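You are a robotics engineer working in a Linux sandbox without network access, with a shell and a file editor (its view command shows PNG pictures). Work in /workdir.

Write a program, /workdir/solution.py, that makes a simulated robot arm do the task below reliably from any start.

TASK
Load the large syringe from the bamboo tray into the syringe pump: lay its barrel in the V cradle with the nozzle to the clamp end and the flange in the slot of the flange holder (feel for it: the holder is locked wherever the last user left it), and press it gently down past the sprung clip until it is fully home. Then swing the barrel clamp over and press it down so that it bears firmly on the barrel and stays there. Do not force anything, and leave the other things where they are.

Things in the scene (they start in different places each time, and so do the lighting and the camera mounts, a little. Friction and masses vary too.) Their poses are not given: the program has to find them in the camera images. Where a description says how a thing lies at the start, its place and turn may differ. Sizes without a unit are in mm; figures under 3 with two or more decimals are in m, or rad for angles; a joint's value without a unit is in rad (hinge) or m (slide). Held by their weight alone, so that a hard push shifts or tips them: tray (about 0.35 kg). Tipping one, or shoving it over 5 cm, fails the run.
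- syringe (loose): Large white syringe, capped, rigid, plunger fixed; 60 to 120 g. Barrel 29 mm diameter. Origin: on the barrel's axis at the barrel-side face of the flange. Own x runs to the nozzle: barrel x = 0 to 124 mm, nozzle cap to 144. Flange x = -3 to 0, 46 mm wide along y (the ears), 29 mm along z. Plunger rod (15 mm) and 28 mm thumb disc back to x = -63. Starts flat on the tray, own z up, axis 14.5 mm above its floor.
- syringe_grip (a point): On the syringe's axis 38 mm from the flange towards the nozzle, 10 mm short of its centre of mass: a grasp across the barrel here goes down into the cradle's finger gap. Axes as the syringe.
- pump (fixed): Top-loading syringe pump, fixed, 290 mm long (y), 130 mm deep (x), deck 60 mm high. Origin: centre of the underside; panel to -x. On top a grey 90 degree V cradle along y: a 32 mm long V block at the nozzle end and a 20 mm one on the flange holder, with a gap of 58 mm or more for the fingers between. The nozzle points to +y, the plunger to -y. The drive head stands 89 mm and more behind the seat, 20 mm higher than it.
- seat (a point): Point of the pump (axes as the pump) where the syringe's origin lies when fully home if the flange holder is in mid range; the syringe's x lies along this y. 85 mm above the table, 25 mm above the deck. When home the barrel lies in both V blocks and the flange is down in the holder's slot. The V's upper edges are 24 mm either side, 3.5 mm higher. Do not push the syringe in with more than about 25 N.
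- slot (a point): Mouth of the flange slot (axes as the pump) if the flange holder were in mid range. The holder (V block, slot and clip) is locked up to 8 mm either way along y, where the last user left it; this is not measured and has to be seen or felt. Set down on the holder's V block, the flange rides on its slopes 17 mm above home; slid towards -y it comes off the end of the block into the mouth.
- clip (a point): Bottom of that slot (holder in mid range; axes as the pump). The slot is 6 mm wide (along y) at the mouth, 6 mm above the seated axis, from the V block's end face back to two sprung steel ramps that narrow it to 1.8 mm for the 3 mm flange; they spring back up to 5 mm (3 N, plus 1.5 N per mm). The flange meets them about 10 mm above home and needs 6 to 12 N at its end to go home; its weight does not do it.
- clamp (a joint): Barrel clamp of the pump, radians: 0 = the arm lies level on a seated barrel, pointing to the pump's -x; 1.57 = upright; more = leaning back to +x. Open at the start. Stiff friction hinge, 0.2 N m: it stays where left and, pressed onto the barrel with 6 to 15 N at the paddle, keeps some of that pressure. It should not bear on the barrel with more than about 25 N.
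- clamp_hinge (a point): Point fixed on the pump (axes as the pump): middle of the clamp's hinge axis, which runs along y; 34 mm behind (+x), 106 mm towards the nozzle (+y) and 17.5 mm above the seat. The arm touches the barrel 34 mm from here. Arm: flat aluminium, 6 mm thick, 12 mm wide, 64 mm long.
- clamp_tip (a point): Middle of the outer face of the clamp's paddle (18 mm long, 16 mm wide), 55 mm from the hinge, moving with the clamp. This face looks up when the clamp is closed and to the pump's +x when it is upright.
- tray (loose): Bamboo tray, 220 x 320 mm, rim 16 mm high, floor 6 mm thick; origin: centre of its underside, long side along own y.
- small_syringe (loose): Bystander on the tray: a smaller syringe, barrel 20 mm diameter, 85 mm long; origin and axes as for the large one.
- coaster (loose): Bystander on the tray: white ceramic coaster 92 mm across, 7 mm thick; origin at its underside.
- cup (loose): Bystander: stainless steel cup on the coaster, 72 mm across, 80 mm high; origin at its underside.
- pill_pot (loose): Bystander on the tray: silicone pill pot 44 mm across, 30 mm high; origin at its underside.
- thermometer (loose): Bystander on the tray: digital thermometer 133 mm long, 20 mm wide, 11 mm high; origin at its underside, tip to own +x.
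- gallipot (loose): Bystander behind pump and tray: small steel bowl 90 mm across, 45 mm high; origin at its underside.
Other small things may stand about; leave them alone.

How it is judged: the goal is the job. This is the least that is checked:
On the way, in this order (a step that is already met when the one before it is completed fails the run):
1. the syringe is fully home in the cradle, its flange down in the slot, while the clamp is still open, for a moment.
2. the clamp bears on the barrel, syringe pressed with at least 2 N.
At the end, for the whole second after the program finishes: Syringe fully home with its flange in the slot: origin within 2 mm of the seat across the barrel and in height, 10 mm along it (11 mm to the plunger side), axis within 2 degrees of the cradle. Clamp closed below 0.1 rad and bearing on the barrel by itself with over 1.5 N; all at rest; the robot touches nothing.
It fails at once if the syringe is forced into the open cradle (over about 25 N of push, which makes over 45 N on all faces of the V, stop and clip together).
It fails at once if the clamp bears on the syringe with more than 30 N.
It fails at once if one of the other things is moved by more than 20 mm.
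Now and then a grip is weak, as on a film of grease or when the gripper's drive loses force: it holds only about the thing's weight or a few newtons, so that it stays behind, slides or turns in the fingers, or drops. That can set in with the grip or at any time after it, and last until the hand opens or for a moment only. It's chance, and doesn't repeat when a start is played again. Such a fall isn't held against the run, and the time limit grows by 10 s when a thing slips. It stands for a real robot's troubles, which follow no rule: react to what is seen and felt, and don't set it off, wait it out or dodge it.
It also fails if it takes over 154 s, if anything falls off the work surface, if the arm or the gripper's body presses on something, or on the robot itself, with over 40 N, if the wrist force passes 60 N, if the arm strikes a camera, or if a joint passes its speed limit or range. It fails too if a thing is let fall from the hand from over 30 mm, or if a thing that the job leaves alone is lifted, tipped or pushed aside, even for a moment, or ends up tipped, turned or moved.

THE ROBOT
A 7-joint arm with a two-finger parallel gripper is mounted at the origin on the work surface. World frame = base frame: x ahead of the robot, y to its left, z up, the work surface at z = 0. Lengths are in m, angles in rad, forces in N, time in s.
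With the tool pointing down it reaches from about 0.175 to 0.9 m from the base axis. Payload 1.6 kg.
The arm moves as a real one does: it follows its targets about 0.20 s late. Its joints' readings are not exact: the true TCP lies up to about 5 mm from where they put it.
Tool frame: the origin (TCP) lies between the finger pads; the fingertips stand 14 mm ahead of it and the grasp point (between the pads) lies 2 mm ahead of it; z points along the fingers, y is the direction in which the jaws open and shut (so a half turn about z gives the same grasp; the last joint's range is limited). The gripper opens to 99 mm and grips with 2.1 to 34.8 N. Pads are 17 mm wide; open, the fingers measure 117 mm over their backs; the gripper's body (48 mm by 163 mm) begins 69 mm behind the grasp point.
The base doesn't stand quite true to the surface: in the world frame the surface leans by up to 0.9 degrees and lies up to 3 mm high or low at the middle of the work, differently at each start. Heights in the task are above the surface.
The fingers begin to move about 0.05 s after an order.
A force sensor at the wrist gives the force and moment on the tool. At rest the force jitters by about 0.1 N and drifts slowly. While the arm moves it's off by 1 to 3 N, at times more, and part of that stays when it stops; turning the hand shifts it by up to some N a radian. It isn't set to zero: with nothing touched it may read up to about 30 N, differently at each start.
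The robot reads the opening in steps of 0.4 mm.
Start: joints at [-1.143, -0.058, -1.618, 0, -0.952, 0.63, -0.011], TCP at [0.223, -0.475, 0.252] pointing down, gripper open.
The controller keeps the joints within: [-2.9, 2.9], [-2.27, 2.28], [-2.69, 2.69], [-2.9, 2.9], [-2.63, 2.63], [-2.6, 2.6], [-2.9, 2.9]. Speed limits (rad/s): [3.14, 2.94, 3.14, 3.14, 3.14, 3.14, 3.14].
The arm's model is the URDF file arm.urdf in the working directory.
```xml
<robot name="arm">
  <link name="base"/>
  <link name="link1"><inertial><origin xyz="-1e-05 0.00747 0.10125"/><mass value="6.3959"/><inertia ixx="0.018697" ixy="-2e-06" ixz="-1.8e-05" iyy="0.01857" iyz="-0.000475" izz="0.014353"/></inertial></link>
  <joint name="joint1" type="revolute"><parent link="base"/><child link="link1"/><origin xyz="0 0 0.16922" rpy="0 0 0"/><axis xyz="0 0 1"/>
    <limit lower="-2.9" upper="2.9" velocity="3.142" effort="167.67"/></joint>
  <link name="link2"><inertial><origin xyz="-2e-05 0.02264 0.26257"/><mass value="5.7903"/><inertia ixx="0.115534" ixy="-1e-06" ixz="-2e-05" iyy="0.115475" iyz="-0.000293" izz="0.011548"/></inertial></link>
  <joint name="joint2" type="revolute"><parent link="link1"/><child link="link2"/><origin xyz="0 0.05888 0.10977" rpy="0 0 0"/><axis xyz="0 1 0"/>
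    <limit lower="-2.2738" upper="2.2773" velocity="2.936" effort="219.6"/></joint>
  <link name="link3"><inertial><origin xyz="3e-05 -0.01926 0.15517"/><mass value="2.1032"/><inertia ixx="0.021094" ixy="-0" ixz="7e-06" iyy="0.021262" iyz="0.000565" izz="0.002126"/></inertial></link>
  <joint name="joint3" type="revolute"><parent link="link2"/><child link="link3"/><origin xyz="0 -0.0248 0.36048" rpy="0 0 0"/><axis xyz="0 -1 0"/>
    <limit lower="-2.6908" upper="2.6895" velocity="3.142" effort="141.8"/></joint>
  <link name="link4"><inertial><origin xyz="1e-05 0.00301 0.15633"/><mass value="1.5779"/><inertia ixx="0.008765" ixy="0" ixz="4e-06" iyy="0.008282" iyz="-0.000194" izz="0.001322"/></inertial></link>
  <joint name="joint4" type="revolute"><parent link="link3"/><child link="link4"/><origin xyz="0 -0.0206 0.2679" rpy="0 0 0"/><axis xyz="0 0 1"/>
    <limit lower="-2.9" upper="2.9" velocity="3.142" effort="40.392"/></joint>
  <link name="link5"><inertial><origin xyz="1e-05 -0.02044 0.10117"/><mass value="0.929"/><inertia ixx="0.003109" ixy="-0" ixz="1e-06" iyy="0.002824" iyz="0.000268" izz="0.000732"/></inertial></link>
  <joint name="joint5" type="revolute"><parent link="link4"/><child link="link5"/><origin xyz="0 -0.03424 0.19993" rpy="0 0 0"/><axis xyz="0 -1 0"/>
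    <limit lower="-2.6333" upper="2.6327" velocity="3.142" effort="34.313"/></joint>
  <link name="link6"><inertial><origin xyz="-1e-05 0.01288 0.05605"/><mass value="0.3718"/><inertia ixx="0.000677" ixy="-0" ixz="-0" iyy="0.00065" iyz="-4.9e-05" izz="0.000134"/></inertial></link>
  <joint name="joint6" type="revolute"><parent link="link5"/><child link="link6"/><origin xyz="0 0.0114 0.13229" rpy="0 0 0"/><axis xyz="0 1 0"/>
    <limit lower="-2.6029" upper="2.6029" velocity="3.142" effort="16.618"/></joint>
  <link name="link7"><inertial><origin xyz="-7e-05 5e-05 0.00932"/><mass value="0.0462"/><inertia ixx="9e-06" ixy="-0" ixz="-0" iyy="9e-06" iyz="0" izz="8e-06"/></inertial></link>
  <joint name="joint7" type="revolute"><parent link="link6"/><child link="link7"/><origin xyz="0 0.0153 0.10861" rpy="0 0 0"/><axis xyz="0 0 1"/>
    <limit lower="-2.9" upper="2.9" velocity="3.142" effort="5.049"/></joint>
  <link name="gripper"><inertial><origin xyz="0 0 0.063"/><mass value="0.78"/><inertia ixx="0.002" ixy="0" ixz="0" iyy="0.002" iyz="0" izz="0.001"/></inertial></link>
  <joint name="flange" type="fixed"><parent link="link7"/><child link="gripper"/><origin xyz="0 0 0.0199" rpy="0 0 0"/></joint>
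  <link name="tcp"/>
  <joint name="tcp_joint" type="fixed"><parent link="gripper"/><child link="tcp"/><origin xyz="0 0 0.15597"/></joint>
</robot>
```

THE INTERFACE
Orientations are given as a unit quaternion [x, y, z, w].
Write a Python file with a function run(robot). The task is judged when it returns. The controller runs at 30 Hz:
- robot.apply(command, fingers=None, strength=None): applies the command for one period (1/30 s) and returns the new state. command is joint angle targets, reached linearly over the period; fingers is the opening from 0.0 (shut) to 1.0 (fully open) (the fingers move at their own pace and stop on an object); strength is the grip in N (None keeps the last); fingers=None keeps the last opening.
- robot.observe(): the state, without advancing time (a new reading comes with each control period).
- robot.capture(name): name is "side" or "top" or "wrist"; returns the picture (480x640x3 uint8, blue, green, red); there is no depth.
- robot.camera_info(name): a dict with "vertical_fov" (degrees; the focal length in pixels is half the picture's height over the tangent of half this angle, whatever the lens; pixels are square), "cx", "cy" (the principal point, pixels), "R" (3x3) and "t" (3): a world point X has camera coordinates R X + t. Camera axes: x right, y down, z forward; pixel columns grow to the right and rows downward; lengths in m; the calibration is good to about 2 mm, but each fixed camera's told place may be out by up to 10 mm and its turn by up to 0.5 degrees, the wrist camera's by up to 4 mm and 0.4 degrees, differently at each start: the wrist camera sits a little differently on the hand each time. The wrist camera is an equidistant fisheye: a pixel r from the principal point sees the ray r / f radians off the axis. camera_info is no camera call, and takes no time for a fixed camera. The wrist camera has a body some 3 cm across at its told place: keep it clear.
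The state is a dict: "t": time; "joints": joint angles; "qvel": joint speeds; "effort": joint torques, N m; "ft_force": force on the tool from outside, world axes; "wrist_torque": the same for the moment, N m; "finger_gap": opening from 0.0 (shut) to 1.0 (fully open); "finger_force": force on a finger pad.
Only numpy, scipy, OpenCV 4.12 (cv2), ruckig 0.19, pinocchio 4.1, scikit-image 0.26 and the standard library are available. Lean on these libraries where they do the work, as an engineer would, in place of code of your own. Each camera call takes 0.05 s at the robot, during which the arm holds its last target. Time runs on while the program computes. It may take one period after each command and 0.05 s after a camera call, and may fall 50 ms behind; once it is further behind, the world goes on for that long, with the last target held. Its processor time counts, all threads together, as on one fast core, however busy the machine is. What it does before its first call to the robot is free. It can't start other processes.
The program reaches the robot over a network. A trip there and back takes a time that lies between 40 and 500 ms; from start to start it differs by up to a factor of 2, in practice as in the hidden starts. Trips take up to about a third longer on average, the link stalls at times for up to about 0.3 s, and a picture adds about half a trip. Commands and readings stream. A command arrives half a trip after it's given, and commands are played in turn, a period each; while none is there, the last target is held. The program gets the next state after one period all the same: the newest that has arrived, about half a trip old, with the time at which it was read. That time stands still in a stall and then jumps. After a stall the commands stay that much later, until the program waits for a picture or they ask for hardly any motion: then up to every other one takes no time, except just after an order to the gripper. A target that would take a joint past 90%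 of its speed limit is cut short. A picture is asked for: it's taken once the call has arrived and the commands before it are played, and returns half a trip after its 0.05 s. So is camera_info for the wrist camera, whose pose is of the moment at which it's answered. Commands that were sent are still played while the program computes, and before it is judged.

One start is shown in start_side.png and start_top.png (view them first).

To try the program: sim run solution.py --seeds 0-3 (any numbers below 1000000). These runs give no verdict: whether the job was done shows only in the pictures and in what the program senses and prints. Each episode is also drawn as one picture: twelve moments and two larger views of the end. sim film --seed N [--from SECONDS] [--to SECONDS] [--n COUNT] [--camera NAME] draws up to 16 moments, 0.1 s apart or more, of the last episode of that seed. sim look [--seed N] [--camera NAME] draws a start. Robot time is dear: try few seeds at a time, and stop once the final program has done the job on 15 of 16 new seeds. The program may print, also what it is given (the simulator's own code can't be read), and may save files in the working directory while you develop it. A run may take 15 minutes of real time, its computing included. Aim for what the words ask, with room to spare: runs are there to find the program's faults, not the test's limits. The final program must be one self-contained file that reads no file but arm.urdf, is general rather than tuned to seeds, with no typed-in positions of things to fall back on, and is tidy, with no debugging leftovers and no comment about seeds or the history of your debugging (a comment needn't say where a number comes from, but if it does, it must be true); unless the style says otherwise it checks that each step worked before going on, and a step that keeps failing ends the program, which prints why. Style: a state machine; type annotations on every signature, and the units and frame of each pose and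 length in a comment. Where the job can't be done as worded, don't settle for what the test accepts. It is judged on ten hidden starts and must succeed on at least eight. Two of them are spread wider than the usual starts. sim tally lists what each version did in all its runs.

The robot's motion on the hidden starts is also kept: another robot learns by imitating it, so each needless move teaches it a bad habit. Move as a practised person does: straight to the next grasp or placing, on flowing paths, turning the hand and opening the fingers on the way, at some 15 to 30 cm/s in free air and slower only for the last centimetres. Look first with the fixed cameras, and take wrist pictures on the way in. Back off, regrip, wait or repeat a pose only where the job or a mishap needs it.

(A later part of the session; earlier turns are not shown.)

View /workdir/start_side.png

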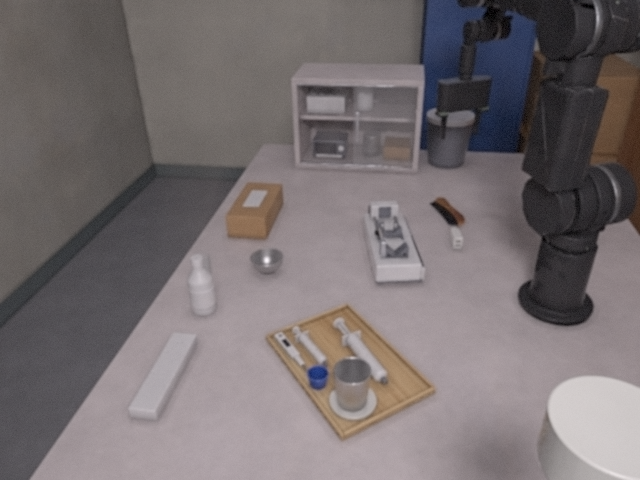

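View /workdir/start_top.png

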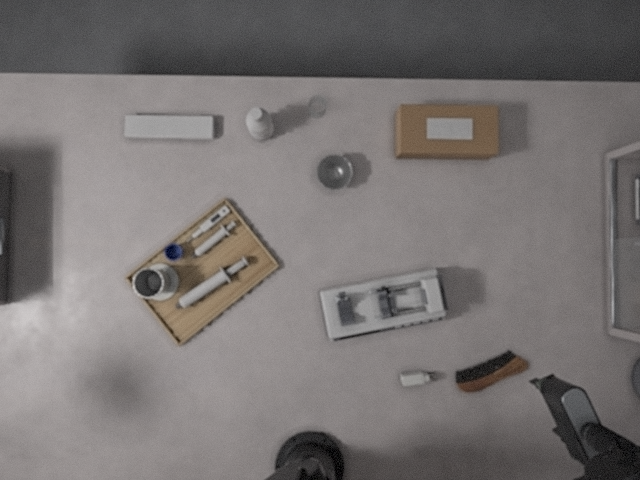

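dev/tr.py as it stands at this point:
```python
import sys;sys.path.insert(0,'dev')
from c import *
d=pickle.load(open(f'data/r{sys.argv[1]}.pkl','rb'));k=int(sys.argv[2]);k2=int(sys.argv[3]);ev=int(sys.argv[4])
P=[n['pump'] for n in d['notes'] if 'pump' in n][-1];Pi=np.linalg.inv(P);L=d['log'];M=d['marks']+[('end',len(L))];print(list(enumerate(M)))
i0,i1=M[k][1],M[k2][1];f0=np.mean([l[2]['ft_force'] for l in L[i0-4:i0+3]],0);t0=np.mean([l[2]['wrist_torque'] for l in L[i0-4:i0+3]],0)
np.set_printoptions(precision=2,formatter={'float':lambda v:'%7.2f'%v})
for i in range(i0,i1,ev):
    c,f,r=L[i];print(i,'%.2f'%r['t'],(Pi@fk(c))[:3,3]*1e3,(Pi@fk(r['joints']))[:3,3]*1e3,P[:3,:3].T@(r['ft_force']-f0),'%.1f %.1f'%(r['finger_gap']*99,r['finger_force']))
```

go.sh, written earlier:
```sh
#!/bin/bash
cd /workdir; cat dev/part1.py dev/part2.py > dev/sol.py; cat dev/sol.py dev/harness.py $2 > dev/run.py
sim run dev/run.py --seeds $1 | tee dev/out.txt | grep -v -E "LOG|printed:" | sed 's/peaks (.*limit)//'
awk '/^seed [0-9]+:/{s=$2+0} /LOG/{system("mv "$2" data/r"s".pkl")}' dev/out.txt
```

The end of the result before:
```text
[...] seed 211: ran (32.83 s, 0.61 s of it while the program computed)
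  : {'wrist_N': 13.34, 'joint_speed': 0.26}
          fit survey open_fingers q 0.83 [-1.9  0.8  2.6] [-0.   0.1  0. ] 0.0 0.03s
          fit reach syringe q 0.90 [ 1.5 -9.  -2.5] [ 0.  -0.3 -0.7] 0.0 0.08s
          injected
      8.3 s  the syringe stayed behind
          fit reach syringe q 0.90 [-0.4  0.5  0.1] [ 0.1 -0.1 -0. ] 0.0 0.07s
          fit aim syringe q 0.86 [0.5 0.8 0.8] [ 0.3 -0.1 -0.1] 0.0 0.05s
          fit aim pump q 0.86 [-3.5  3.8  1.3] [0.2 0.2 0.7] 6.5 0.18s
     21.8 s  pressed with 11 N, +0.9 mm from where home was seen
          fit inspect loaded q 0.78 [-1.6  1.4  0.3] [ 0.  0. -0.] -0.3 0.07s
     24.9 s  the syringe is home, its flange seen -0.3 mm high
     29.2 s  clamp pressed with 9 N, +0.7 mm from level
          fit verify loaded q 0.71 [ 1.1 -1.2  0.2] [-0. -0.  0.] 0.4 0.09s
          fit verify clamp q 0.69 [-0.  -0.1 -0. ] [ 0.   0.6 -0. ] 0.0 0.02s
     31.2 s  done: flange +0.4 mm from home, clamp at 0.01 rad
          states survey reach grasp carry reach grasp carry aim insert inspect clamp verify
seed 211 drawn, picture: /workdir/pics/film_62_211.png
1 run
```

```bash
cd /workdir && cat dev/part1.py dev/part2.py > solution.py && python - <<'E'
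import ast,re
s=open('solution.py').read();t=ast.parse(s)
names=set()
for n in ast.walk(t):
    if isinstance(n,(ast.Import,ast.ImportFrom)):names|={(a.asname or a.name) for a in n.names}
    if isinstance(n,ast.FunctionDef):
        names.add(n.name)
        if n.returns is None or any(a.annotation is None and a.arg!='self' for a in n.args.args):print('unannotated',n.name)
for n in t.body:
    if isinstance(n,ast.Assign):names|={x.id for x in ast.walk(n.targets[0]) if isinstance(x,ast.Name)}
print([n for n in names if len(re.findall(r'\b'+n+r'\b',s))<2], len(s.splitlines()), re.findall('(?i)seed|debug',s))
E
sim run solution.py --seeds 300-307 | grep -v drawn | sed 's/peaks (.*limit)//'
```

```text
['__add__', 'aim', 'lay_down', 'survey', 'inspect', 'verify', 'push_home', 'annotations', 'insert'] 1265 []
seed 300: ran (29.64 s, 0.45 s of it while the program computed)
  : {'wrist_N': 14.51, 'joint_speed': 0.29}
  printed:
     18.6 s  pressed with 11 N, +1.1 mm from where home was seen
     21.8 s  the syringe is home, its flange seen +0.2 mm high
     25.9 s  clamp pressed with 9 N, +0.4 mm from level
     28.0 s  done: flange +0.2 mm from home, clamp at -0.01 rad
seed 301: ran (29.16 s, 0.52 s of it while the program computed)
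  : {'wrist_N': 18.8, 'joint_speed': 0.29}
  printed:
     18.1 s  pressed with 11 N, +0.1 mm from where home was seen
     21.3 s  the syringe is home, its flange seen -0.5 mm high
     25.4 s  clamp pressed with 9 N, +0.2 mm from level
     27.5 s  done: flange +0.5 mm from home, clamp at 0.01 rad
seed 302: ran (35.14 s, 0.59 s of it while the program computed)
  : {'wrist_N': 14.22, 'joint_speed': 0.31}
  printed:
     10.0 s  the syringe stayed behind
     24.1 s  pressed with 11 N, +0.5 mm from where home was seen
     27.3 s  the syringe is home, its flange seen +0.1 mm high
     31.4 s  clamp pressed with 9 N, +0.2 mm from level
     33.5 s  done: flange +0.7 mm from home, clamp at -0.01 rad
seed 303: ran (26.82 s, 0.41 s of it while the program computed)
  : {'wrist_N': 14.44, 'joint_speed': 0.22}
  printed:
     16.7 s  pressed with 11 N, +0.7 mm from where home was seen
     19.7 s  the syringe is home, its flange seen +0.2 mm high
     23.3 s  clamp pressed with 9 N, +0.5 mm from level
     25.3 s  done: flange +0.6 mm from home, clamp at -0.01 rad
seed 304: ran (36.81 s, 0.44 s of it while the program computed)
  : {'wrist_N': 16.96, 'joint_speed': 0.42}
  printed:
     17.5 s  pressed with 11 N, -0.4 mm from where home was seen
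     20.7 s  the flange is in the slot, but 5.8 mm above home
     29.3 s  the syringe is home, its flange seen -0.1 mm high
     33.2 s  clamp pressed with 9 N, +0.6 mm from level
     35.2 s  done: flange +0.1 mm from home, clamp at 0.01 rad
seed 305: ran (29.12 s, 0.44 s of it while the program computed)
  : {'wrist_N': 17.66, 'joint_speed': 0.27}
  printed:
     18.1 s  pressed with 11 N, +0.6 mm from where home was seen
     21.4 s  the syringe is home, its flange seen -0.2 mm high
     25.4 s  clamp pressed with 9 N, +0.1 mm from level
     27.5 s  done: flange +0.3 mm from home, clamp at -0.01 rad
seed 306: ran (29.14 s, 0.39 s of it while the program computed)
  : {'wrist_N': 14.49, 'joint_speed': 0.32}
  printed:
     18.6 s  pressed with 11 N, +0.5 mm from where home was seen
     21.9 s  the syringe is home, its flange seen -0.6 mm high
     25.4 s  clamp pressed with 9 N, +0.9 mm from level
     27.5 s  done: flange +0.2 mm from home, clamp at 0.02 rad
seed 307: ran (25.68 s, 0.49 s of it while the program computed)
  : {'wrist_N': 13.92, 'joint_speed': 0.29}
  printed:
     15.6 s  pressed with 11 N, +0.7 mm from where home was seen
     18.5 s  the syringe is home, its flange seen -0.2 mm high
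     22.2 s  clamp pressed with 9 N, +0.1 mm from level
     24.1 s  done: flange +0.2 mm from home, clamp at 0.00 rad
8 run
```

```bash
cd /workdir && sim run solution.py --seeds 308-315 | grep -v drawn | sed 's/peaks (.*limit)//'; sim film --seed 304 --from 13 --to 30 --n 16 --camera wrist
```

```text
seed 308: ran (28.77 s, 0.53 s of it while the program computed)
  : {'wrist_N': 15.24, 'joint_speed': 0.28}
  printed:
     18.3 s  pressed with 11 N, -0.1 mm from where home was seen
     21.3 s  the syringe is home, its flange seen +0.2 mm high
     25.2 s  clamp pressed with 9 N, +0.3 mm from level
     27.2 s  done: flange +1.2 mm from home, clamp at 0.04 rad
seed 309: ran (27.06 s, 0.56 s of it while the program computed)
  : {'wrist_N': 14.18, 'joint_speed': 0.26}
  printed:
     16.7 s  pressed with 11 N, +0.4 mm from where home was seen
     19.8 s  the syringe is home, its flange seen -0.2 mm high
     23.5 s  clamp pressed with 9 N, +0.7 mm from level
     25.5 s  done: flange +0.0 mm from home, clamp at 0.00 rad
seed 310: ran (25.92 s, 0.57 s of it while the program computed)
  : {'wrist_N': 14.03, 'joint_speed': 0.27}
  printed:
     15.8 s  pressed with 11 N, +0.9 mm from where home was seen
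     18.7 s  the syringe is home, its flange seen +0.4 mm high
     22.5 s  clamp pressed with 9 N, -0.1 mm from level
     24.4 s  done: flange +0.4 mm from home, clamp at -0.01 rad
seed 311: ran (28.69 s, 0.48 s of it while the program computed)
  : {'wrist_N': 15.13, 'joint_speed': 0.39}
  printed:
     17.7 s  pressed with 11 N, +0.9 mm from where home was seen
     20.9 s  the syringe is home, its flange seen -0.1 mm high
     25.0 s  clamp pressed with 9 N, +1.0 mm from level
     27.1 s  done: flange +0.1 mm from home, clamp at 0.01 rad
seed 312: ran (28.07 s, 0.42 s of it while the program computed)
  : {'wrist_N': 13.94, 'joint_speed': 0.36}
  printed:
     16.7 s  pressed with 11 N, +0.9 mm from where home was seen
     19.9 s  the syringe is home, its flange seen +0.3 mm high
     24.4 s  clamp pressed with 9 N, -0.4 mm from level
     26.5 s  done: flange +0.1 mm from home, clamp at -0.02 rad
seed 313: ran (25.63 s, 0.45 s of it while the program computed)
  : {'wrist_N': 13.62, 'joint_speed': 0.29}
  printed:
     15.6 s  pressed with 11 N, +0.7 mm from where home was seen
     18.5 s  the syringe is home, its flange seen +0.1 mm high
     22.2 s  clamp pressed with 9 N, +0.1 mm from level
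     24.1 s  done: flange +0.5 mm from home, clamp at 0.02 rad
seed 314: ran (28.87 s, 0.49 s of it while the program computed)
  : {'wrist_N': 15.04, 'joint_speed': 0.33}
  printed:
     17.7 s  pressed with 11 N, +0.4 mm from where home was seen
     21.0 s  the syringe is home, its flange seen -0.2 mm high
     25.1 s  clamp pressed with 9 N, +0.3 mm from level
     27.2 s  done: flange +0.6 mm from home, clamp at 0.05 rad
seed 315: ran (28.47 s, 0.4 s of it while the program computed)
  : {'wrist_N': 13.32, 'joint_speed': 0.26}
  printed:
     17.4 s  pressed with 11 N, +0.4 mm from where home was seen
     20.7 s  the syringe is home, its flange seen +0.0 mm high
     24.8 s  clamp pressed with 9 N, +0.3 mm from level
     26.9 s  done: flange +0.4 mm from home, clamp at 0.00 rad
8 run
picture: /workdir/pics/part_1_304.png
```

View /workdir/pics/part_1_304.png

```bash
cd /workdir && python - <<'E'
import cv2,glob,numpy as np
T=[];U=[]
for s in range(300,316):
    im=cv2.imread(glob.glob(f'pics/film_*_{s}.png')[0])
    t=cv2.resize(im[720:960,240:440],None,fx=1.5,fy=1.5);cv2.putText(t,str(s),(4,20),0,.7,(0,0,255),2);T.append(t)
    a=im[:225,:300].astype(int);b=im[450:675,900:1200].astype(int);u=np.hstack([a,b]).astype(np.uint8)[50:];cv2.putText(u,str(s),(4,20),0,.7,(0,0,255),2);U.append(u)
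cv2.imwrite('dev/ends.png',np.vstack([np.hstack(T[i:i+4]) for i in range(0,16,4)]))
cv2.imwrite('dev/ba.png',np.vstack([np.hstack(U[i:i+2]) for i in range(0,16,2)]))
E
sim tally | tail -25
```

View /workdir/dev/ends.png

View /workdir/dev/ba.png

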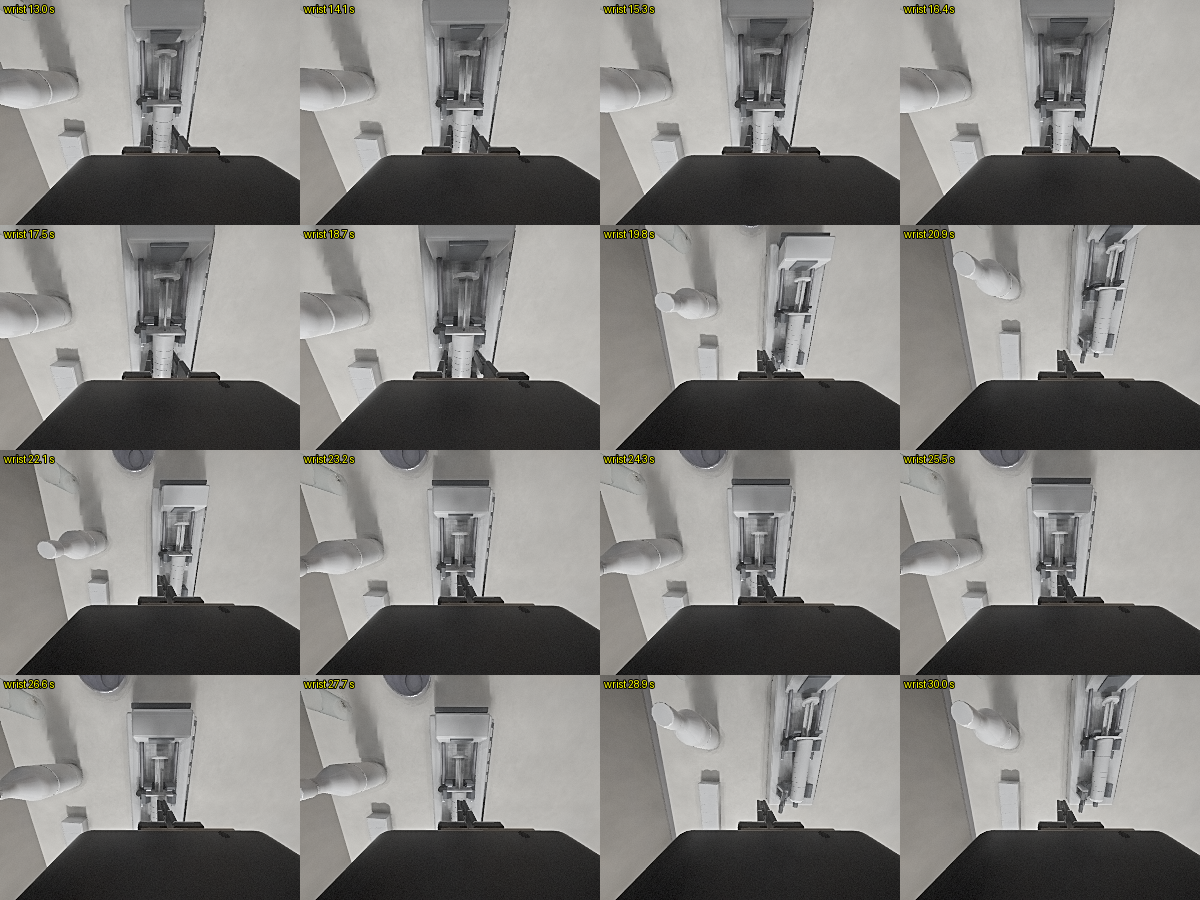

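```text
versions 1-7: 30 runs
version 8, dev/run.py: 2 runs, on seeds 9-10; peak wrist force 19 N, highest fall 165 mm, largest shift of a thing to be left alone 0 mm
version 9, dev/run.py: 2 runs, on seeds 7,9; peak wrist force 23 N, highest fall 0 mm, largest shift of a thing to be left alone 0 mm
version 10, dev/run.py: 2 runs, on seeds 7-8; peak wrist force 20 N, highest fall 0 mm, largest shift of a thing to be left alone 0 mm
version 11, dev/run.py: 2 runs, on seeds 13,15; peak wrist force 18 N, highest fall 0 mm, largest shift of a thing to be left alone 0 mm
version 12, dev/run.py: 2 runs, on seeds 12,14; peak wrist force 34 N, highest fall 31 mm, largest shift of a thing to be left alone 0 mm
version 13, dev/run.py: 1 runs, on seeds 14; peak wrist force 21 N, highest fall 30 mm, largest shift of a thing to be left alone 0 mm
version 14, solution.py: 16 runs, on seeds 200-215; peak wrist force 17 N, highest fall 6 mm, largest shift of a thing to be left alone 0 mm
version 15, dev/run.py: 1 runs, on seeds 211; peak wrist force 13 N, highest fall 0 mm, largest shift of a thing to be left alone 0 mm
version 16, dev/run.py: 1 runs, on seeds 211; peak wrist force 13 N, highest fall 0 mm, largest shift of a thing to be left alone 0 mm
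version 17, dev/run.py: 2 runs, on seeds 10,16; peak wrist force 16 N, highest fall 180 mm, largest shift of a thing to be left alone 0 mm
version 18, dev/run.py: 1 runs, on seeds 211; peak wrist force 13 N, highest fall 0 mm, largest shift of a thing to be left alone 0 mm
version 19, solution.py as it stands: 16 runs, on seeds 300-315; peak wrist force 19 N, highest fall 0 mm, largest shift of a thing to be left alone 9 mm
```

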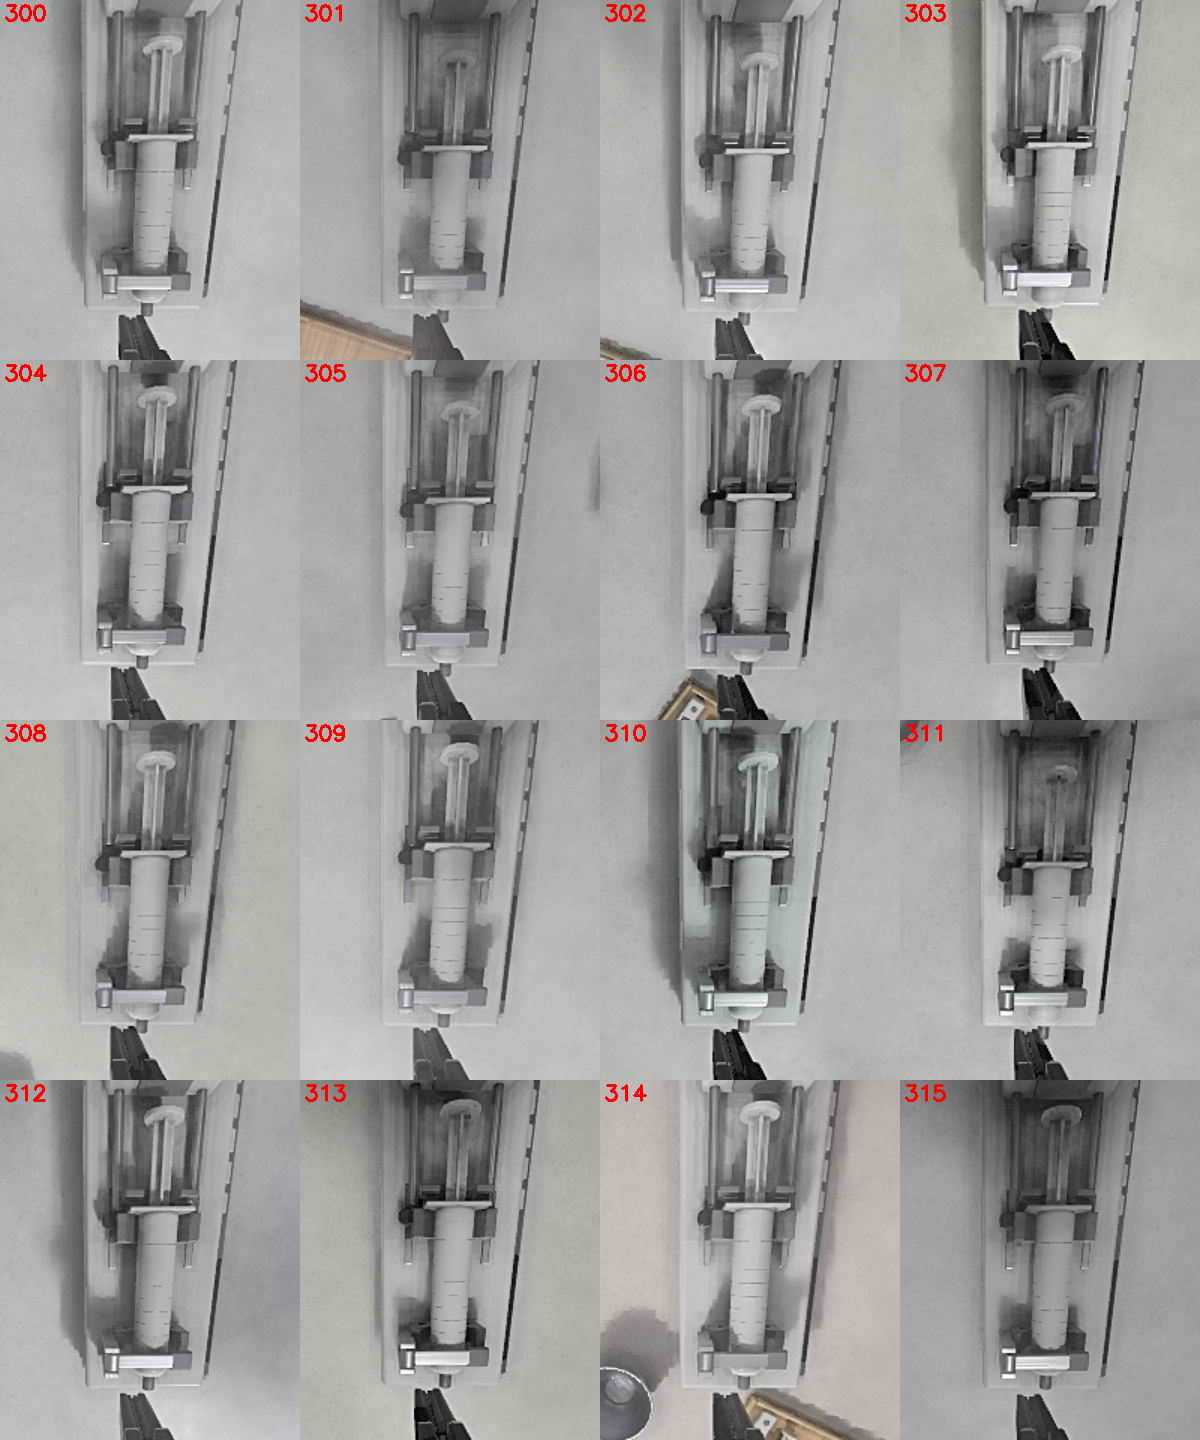

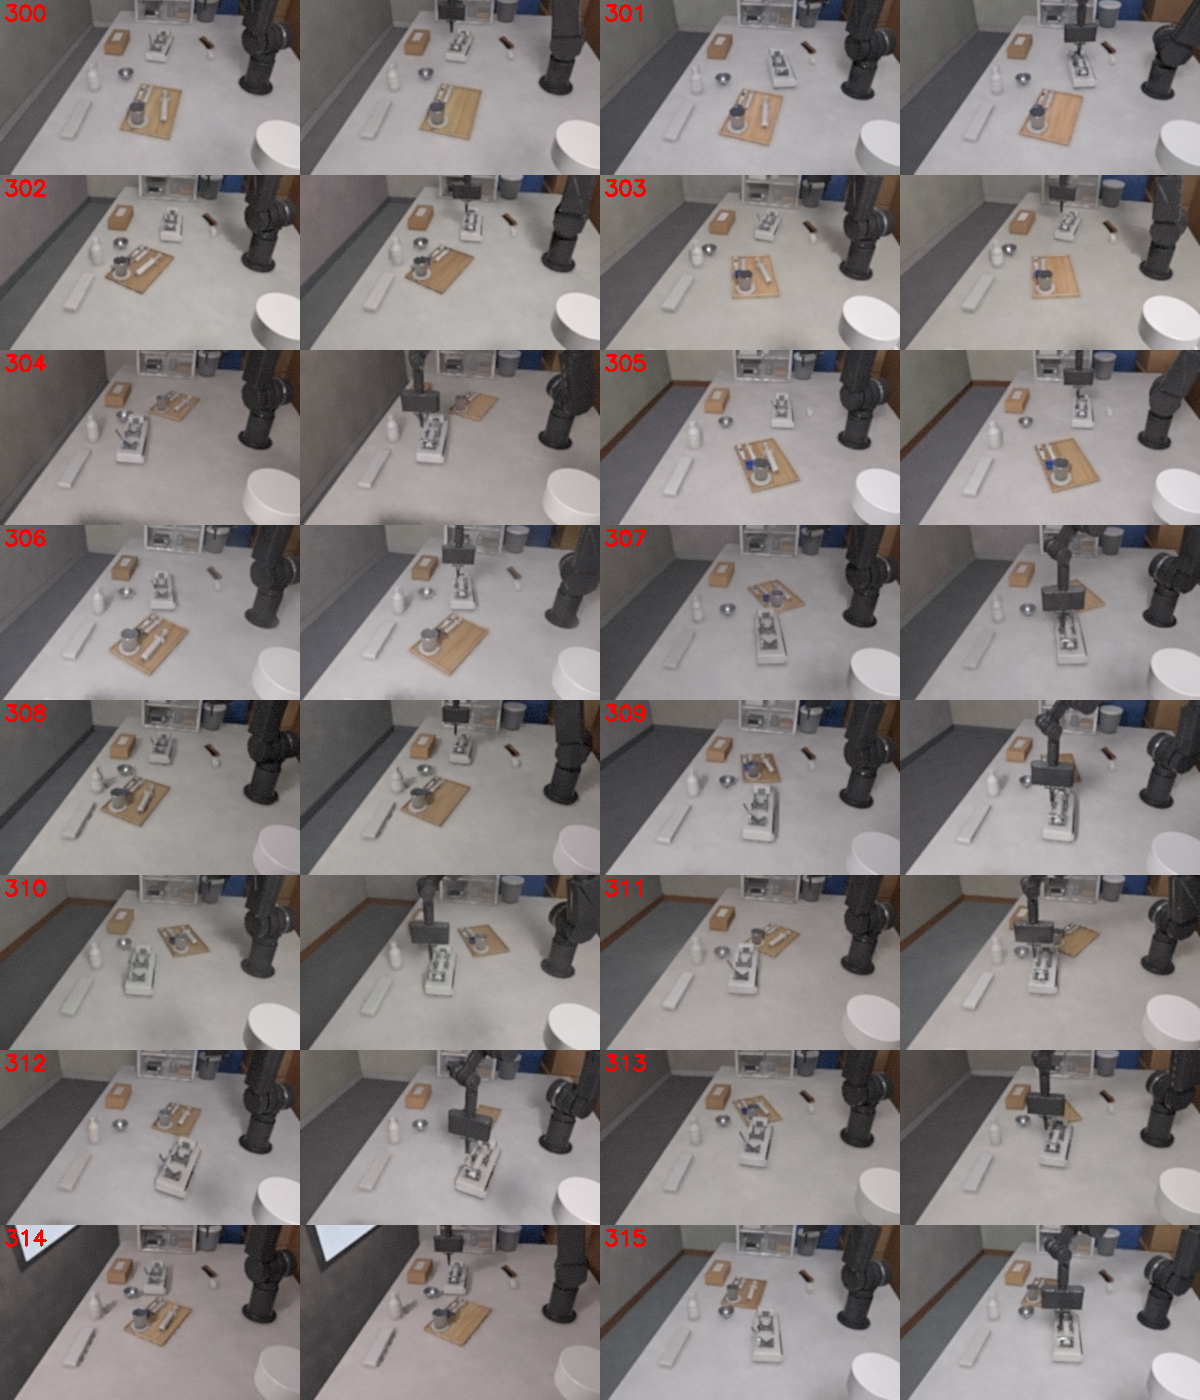

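```bash
cd /workdir && sim tally --help; sim film --help; sim look --help; ls pics | tail -30
```

```text
usage: sim tally [-h] [program]

positional arguments:
  program

options:
  -h, --help  show this help message and exit
usage: sim film [-h] [--seed SEED] [--from START] [--to STOP] [--n N]
                [--camera CAMERA]

options:
  -h, --help       show this help message and exit
  --seed SEED
  --from START
  --to STOP
  --n N
  --camera CAMERA
usage: sim look [-h] [--seed SEED] [--camera CAMERA]

options:
  -h, --help       show this help message and exit
  --seed SEED
  --camera CAMERA
film_70_305.png
film_70_306.png
film_70_307.png
film_78_308.png
film_78_309.png
film_78_310.png
film_78_311.png
film_78_312.png
film_78_313.png
film_78_314.png
film_78_315.png
look_1.png
look_10.png
look_11.png
look_12.png
look_13.png
look_14.png
look_15.png
look_16.png
look_17.png
look_2.png
look_3.png
look_4.png
look_5.png
look_6.png
look_7.png
look_8.png
look_9.png
part_0_211.png
part_1_304.png
```

```bash
cd /workdir && sim tally solution.py | tail -20; for s in $(seq 300 315); do sim film --seed $s --n 2 --camera top; done; python -c "
import cv2,glob
print([cv2.imread(f).shape for f in glob.glob('pics/part_*_30[01].png')])"
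```

```text
versions 1-7: 30 runs
version 8, dev/run.py: 2 runs, on seeds 9-10; peak wrist force 19 N, highest fall 165 mm, largest shift of a thing to be left alone 0 mm
version 9, dev/run.py: 2 runs, on seeds 7,9; peak wrist force 23 N, highest fall 0 mm, largest shift of a thing to be left alone 0 mm
version 10, dev/run.py: 2 runs, on seeds 7-8; peak wrist force 20 N, highest fall 0 mm, largest shift of a thing to be left alone 0 mm
version 11, dev/run.py: 2 runs, on seeds 13,15; peak wrist force 18 N, highest fall 0 mm, largest shift of a thing to be left alone 0 mm
version 12, dev/run.py: 2 runs, on seeds 12,14; peak wrist force 34 N, highest fall 31 mm, largest shift of a thing to be left alone 0 mm
version 13, dev/run.py: 1 runs, on seeds 14; peak wrist force 21 N, highest fall 30 mm, largest shift of a thing to be left alone 0 mm
version 14, solution.py: 16 runs, on seeds 200-215; peak wrist force 17 N, highest fall 6 mm, largest shift of a thing to be left alone 0 mm
version 15, dev/run.py: 1 runs, on seeds 211; peak wrist force 13 N, highest fall 0 mm, largest shift of a thing to be left alone 0 mm
version 16, dev/run.py: 1 runs, on seeds 211; peak wrist force 13 N, highest fall 0 mm, largest shift of a thing to be left alone 0 mm
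version 17, dev/run.py: 2 runs, on seeds 10,16; peak wrist force 16 N, highest fall 180 mm, largest shift of a thing to be left alone 0 mm
version 18, dev/run.py: 1 runs, on seeds 211; peak wrist force 13 N, highest fall 0 mm, largest shift of a thing to be left alone 0 mm
version 19, solution.py as it stands: 16 runs, on seeds 300-315; peak wrist force 19 N, highest fall 0 mm, largest shift of a thing to be left alone 9 mm
picture: /workdir/pics/part_2_300.png
picture: /workdir/pics/part_3_301.png
picture: /workdir/pics/part_4_302.png
picture: /workdir/pics/part_5_303.png
picture: /workdir/pics/part_6_304.png
picture: /workdir/pics/part_7_305.png
picture: /workdir/pics/part_8_306.png
picture: /workdir/pics/part_9_307.png
picture: /workdir/pics/part_10_308.png
picture: /workdir/pics/part_11_309.png
picture: /workdir/pics/part_12_310.png
picture: /workdir/pics/part_13_311.png
picture: /workdir/pics/part_14_312.png
picture: /workdir/pics/part_15_313.png
picture: /workdir/pics/part_16_314.png
picture: /workdir/pics/part_17_315.png
[(450, 1200, 3), (450, 1200, 3)]
```

```bash
cd /workdir && python - <<'E'
import cv2,glob,numpy as np
T=[]
for s in range(300,316):
    f=sorted(glob.glob(f'pics/part_*_{s}.png'),key=lambda p:int(p.split('_')[1]))[-1];im=cv2.imread(f)
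    a,b=[cv2.GaussianBlur(cv2.cvtColor(x,cv2.COLOR_BGR2GRAY),(0,0),.7).astype(float) for x in(im[:,:600],im[:,600:])]
    t=np.clip(128+2*(b*np.median(a)/np.median(b)-a),0,255).astype(np.uint8)[90:390,100:500].copy();cv2.putText(t,str(s),(4,20),0,.7,255,2);T.append(t)
cv2.imwrite('dev/ba.png',np.vstack([np.hstack(T[i:i+4]) for i in range(0,16,4)]))
E
```

View /workdir/dev/ba.png

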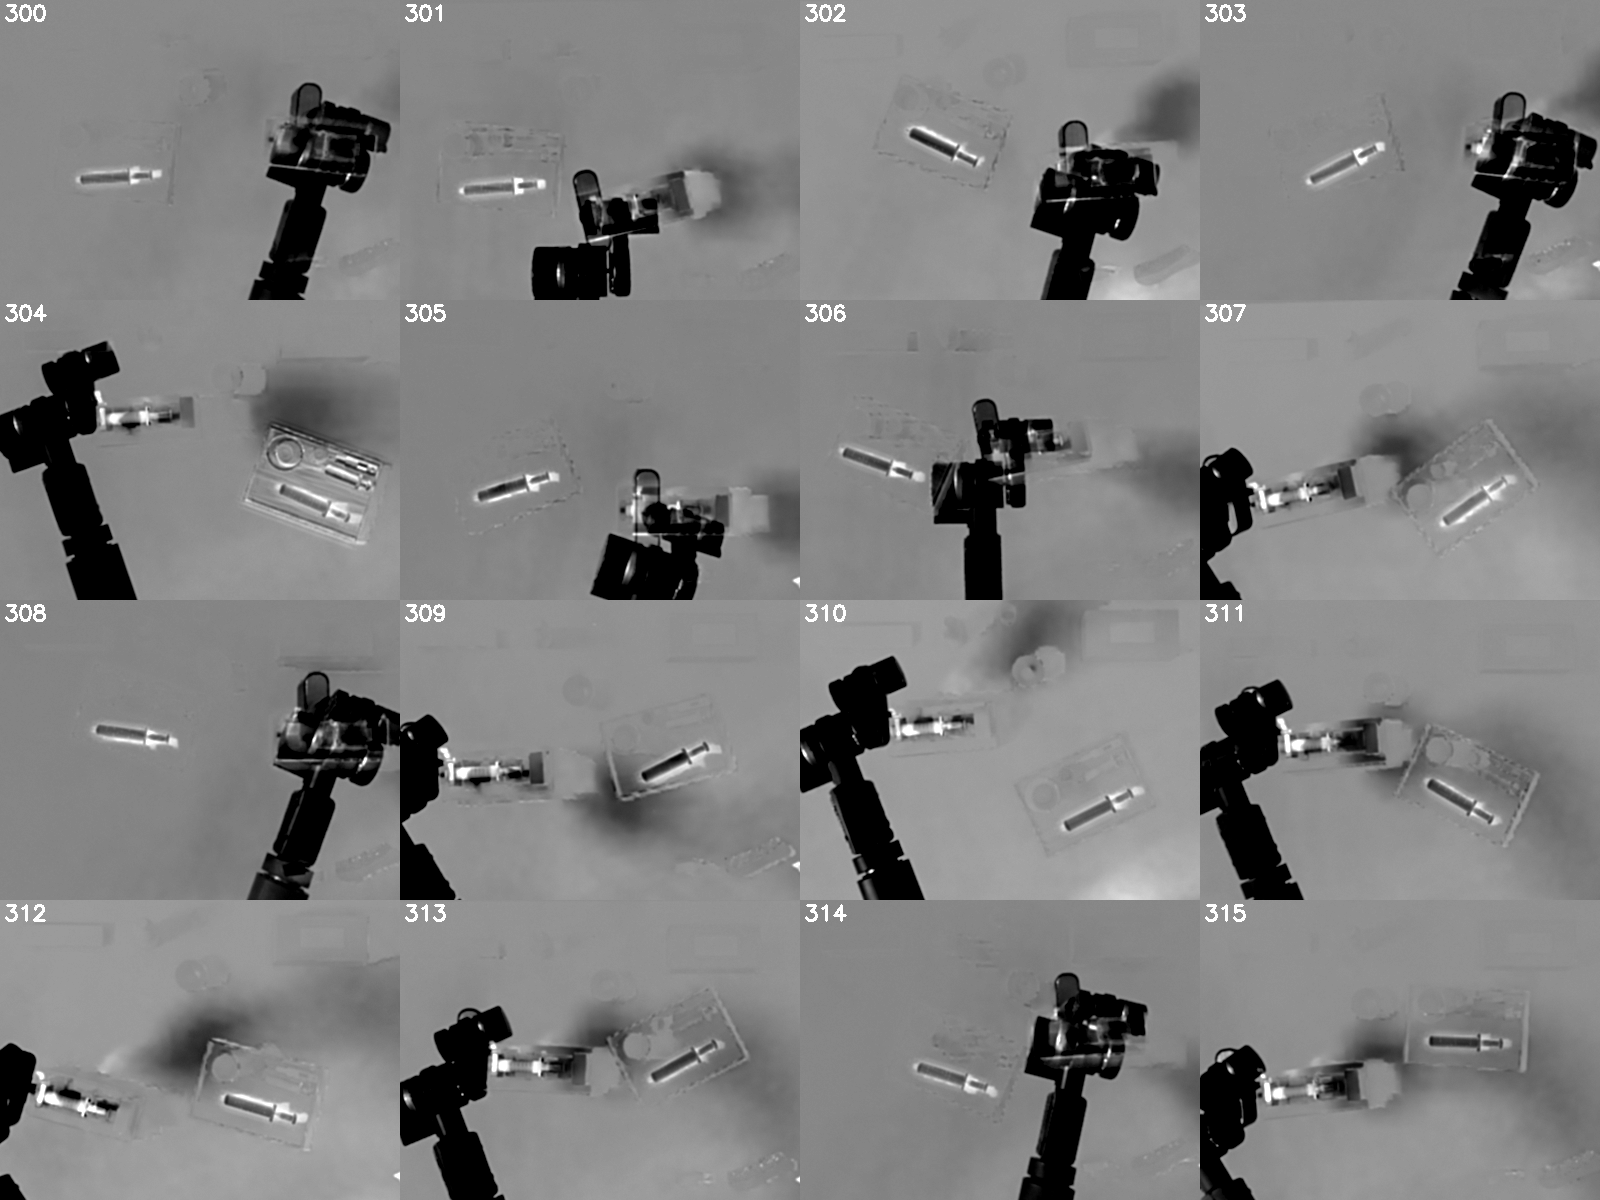

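```bash
cd /workdir && sim film --seed 304 --from 5 --to 9.5 --n 16 --camera wrist; dev/go.sh 304; python dev/tr.py 304 2 4 2 | head -50
```

View /workdir/pics/part_18_304.png

```text
picture: /workdir/pics/part_18_304.png
seed 304: ran (27.37 s, 0.53 s of it while the program computed)
  : {'wrist_N': 14.47, 'joint_speed': 0.42}
          fit survey open_fingers q 0.96 [-3.2  2.4  3.8] [ 0. -0.  0.] 0.0 0.02s
          fit reach syringe q 0.94 [-6.1 -2.6 -8. ] [-0.  -2.5 -1.5] 0.0 0.07s
          fit aim syringe q 0.89 [-1.2  0.5  6. ] [0.6 2.5 0.2] 0.0 0.04s
          fit aim pump q 0.88 [0.2 4.3 0.5] [ 0.3  0.6 -1.1] -4.0 0.16s
     16.5 s  pressed with 11 N, +1.0 mm from where home was seen
          fit inspect loaded q 0.79 [-2.   1.   0.5] [0.1 0.  0. ] -0.1 0.08s
     19.6 s  the syringe is home, its flange seen -0.1 mm high
     23.7 s  clamp pressed with 9 N, +1.0 mm from level
          fit verify loaded q 0.72 [ 1.3 -1.2  0.2] [-0.  -0.1  0. ] 0.2 0.07s
          fit verify clamp q 0.99 [ 0.1  0.1 -0.1] [-0.   1.4 -0.1] 0.0 0.02s
     25.8 s  done: flange +0.2 mm from home, clamp at 0.02 rad
          states survey reach grasp carry aim insert inspect clamp verify
seed 304 drawn, picture: /workdir/pics/film_79_304.png
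1 run
[(0, ('survey', 0)), (1, ('reach', 0)), (2, ('grasp', 64)), (3, ('carry', 122)), (4, ('aim', 214)), (5, ('insert', 223)), (6, ('inspect', 393)), (7, ('clamp', 465)), (8, ('verify', 617)), (9, ('end', 625))]
64 4.73 [-245.54 -403.79   33.90] [-245.45 -403.91   34.25] [  -0.13   -0.65    0.08] 51.8 0.0
66 4.80 [-245.55 -403.89   33.48] [-245.47 -403.86   34.13] [  -0.23   -0.84    0.06] 51.8 0.0
68 4.87 [-245.56 -404.27   31.88] [-245.49 -403.83   34.06] [  -0.28   -0.85   -0.08] 51.8 0.0
70 4.93 [-245.59 -405.11   28.33] [-245.49 -403.81   34.02] [  -0.15   -0.82   -0.15] 51.8 0.0
72 5.00 [-245.64 -406.49   22.37] [-245.50 -403.80   33.99] [  -0.05   -0.88   -0.00] 51.8 0.0
74 5.07 [-245.69 -408.30   14.05] [-245.51 -403.78   33.97] [   0.01   -0.85   -0.28] 51.8 0.0
76 5.13 [-245.72 -410.31    3.92] [-245.51 -403.78   33.96] [   0.09   -0.85   -0.31] 51.8 0.0
78 5.20 [-245.69 -412.14   -7.27] [-245.52 -403.77   33.94] [  -0.19   -0.65    0.01] 51.8 0.0
80 5.27 [-245.55 -413.22  -18.84] [-245.52 -403.77   33.93] [  -0.29   -0.83   -0.10] 51.8 0.0
82 5.33 [-245.20 -412.96  -30.43] [-245.48 -403.81   33.85] [  -0.39   -0.74    0.04] 51.8 0.0
84 5.39 [-244.85 -412.61  -41.44] [-245.36 -403.92   33.51] [   0.29   -0.92   -0.31] 51.8 0.0
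86 5.46 [-244.55 -412.31  -51.04] [-245.09 -404.23   32.35] [   0.06   -0.87   -0.16] 51.8 0.0
88 5.53 [-244.32 -412.07  -58.46] [-244.82 -404.91   29.69] [   0.39   -0.20    0.33] 51.8 0.0
90 5.60 [-244.17 -411.91  -63.38] [-244.74 -406.30   24.20] [   1.50   -2.46    0.64] 51.8 0.0
92 5.67 [-244.09 -411.83  -65.96] [-244.87 -407.92   16.87] [  -0.66   -1.75   -0.20] 51.8 0.0
94 5.73 [-244.06 -411.80  -66.91] [-245.17 -409.68    7.54] [   1.45    0.18   -0.43] 51.8 0.0
96 5.80 [-244.05 -411.80  -67.04] [-245.51 -411.30   -3.19] [  -0.10   -0.09   -0.06] 51.8 0.0
98 5.87 [-244.05 -411.80  -67.04] [-245.77 -412.34  -14.63] [   0.39    1.21    0.42] 51.8 0.0
100 5.93 [-244.05 -411.80  -67.04] [-245.82 -412.56  -26.09] [   0.97    0.68   -2.08] 51.8 0.0
102 6.00 [-244.05 -411.80  -67.04] [-245.66 -412.25  -36.91] [   1.23   -1.20   -0.99] 51.8 0.0
104 6.07 [-244.05 -411.80  -67.04] [-245.51 -411.93  -46.49] [   1.89   -2.24   -2.25] 51.8 0.0
106 6.13 [-244.05 -411.80  -67.04] [-245.44 -411.79  -54.30] [   0.00   -0.95   -1.41] 51.8 0.0
108 6.20 [-244.05 -411.80  -67.04] [-245.28 -411.71  -59.95] [   0.90   -1.86   -0.65] 51.8 0.0
110 6.26 [-244.05 -411.80  -67.04] [-245.01 -411.70  -63.11] [   0.66   -1.26   -0.44] 51.8 0.0
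112 6.33 [-244.05 -411.80  -67.04] [-244.53 -411.84  -65.11] [   0.05   -0.83    0.17] 51.8 0.0
114 6.40 [-244.05 -411.80  -67.04] [-244.19 -411.98  -65.65] [  -0.81   -0.54    1.26] 51.8 0.7
116 6.47 [-244.05 -411.80  -67.04] [-244.16 -411.96  -65.71] [  -1.73   -0.71    2.20] 52.2 1.2
118 6.53 [-244.05 -411.80  -67.04] [-244.24 -411.84  -65.79] [  -2.77    0.73    3.66] 47.5 1.9
120 6.60 [-244.05 -411.80  -67.04] [-244.29 -411.76  -65.91] [  -2.54    0.70    5.63] 33.4 2.9
122 6.66 [-244.05 -411.80  -67.02] [-243.89 -412.00  -65.93] [  -1.63    0.14    5.45] 28.3 27.1
124 6.73 [-244.06 -411.79  -66.55] [-243.87 -412.00  -65.93] [  -2.09    0.33    6.00] 28.3 27.1
126 6.80 [-244.08 -411.78  -64.77] [-243.87 -411.99  -65.93] [  -2.35    0.32    6.13] 28.3 27.1
128 6.87 [-244.12 -411.76  -60.81] [-243.87 -411.99  -65.93] [  -1.99    0.24    6.08] 28.3 27.1
130 6.93 [-244.19 -411.72  -54.24] [-243.87 -412.00  -65.92] [  -2.13    0.16    6.03] 28.3 27.1
132 7.00 [-244.28 -411.66  -45.03] [-243.88 -411.99  -65.93] [  -1.93    0.22    6.28] 28.3 27.1
134 7.07 [-244.41 -411.59  -33.18] [-243.87 -411.99  -65.93] [  -2.20    0.39    5.99] 28.3 27.1
136 7.13 [-244.56 -411.50  -18.70] [-243.87 -411.99  -65.93] [  -2.22    0.22    6.05] 28.3 27.1
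138 7.20 [-244.73 -411.40   -2.02] [-243.87 -412.00  -65.93] [  -2.04    0.31    6.10] 28.3 27.1
140 7.26 [-244.92 -411.29   16.02] [-243.87 -411.99  -65.93] [  -2.07    0.15    5.82] 28.3 27.1
142 7.33 [-245.11 -411.17   34.56] [-243.87 -411.99  -65.86] [  -1.69    0.29    2.88] 28.3 26.0
144 7.40 [-245.28 -411.01   53.13] [-243.75 -412.07  -65.21] [   0.36   -1.18   -1.47] 28.3 25.0
146 7.47 [-243.49 -406.00   70.71] [-244.39 -411.41  -62.86] [   0.36   -0.84   -1.30] 28.3 25.0
148 7.53 [-239.06 -394.60   84.44] [-244.84 -410.88  -57.79] [   0.77   -0.06    0.67] 28.3 25.0
150 7.60 [-233.36 -380.14   94.30] [-244.69 -410.87  -49.73] [  -0.38   -2.15   -1.20] 28.3 25.0
152 7.67 [-227.10 -364.39  101.52] [-244.40 -411.01  -38.87] [   1.13   -1.29   -1.92] 28.3 25.0
154 7.72 [-220.58 -348.07  106.96] [-244.28 -411.25  -27.30] [   0.33   -0.47   -3.40] 28.3 25.0
156 7.79 [-213.93 -331.43  111.17] [-244.15 -411.51  -11.99] [  -0.41   -0.75   -2.44] 28.3 25.0
158 7.87 [-207.19 -314.62  114.46] [-243.96 -411.76    7.17] [   0.38   -0.28   -2.89] 28.3 25.0
160 7.92 [-200.41 -297.73  117.04] [-243.85 -411.88   22.89] [   2.11    0.94    0.72] 28.3 25.0
```

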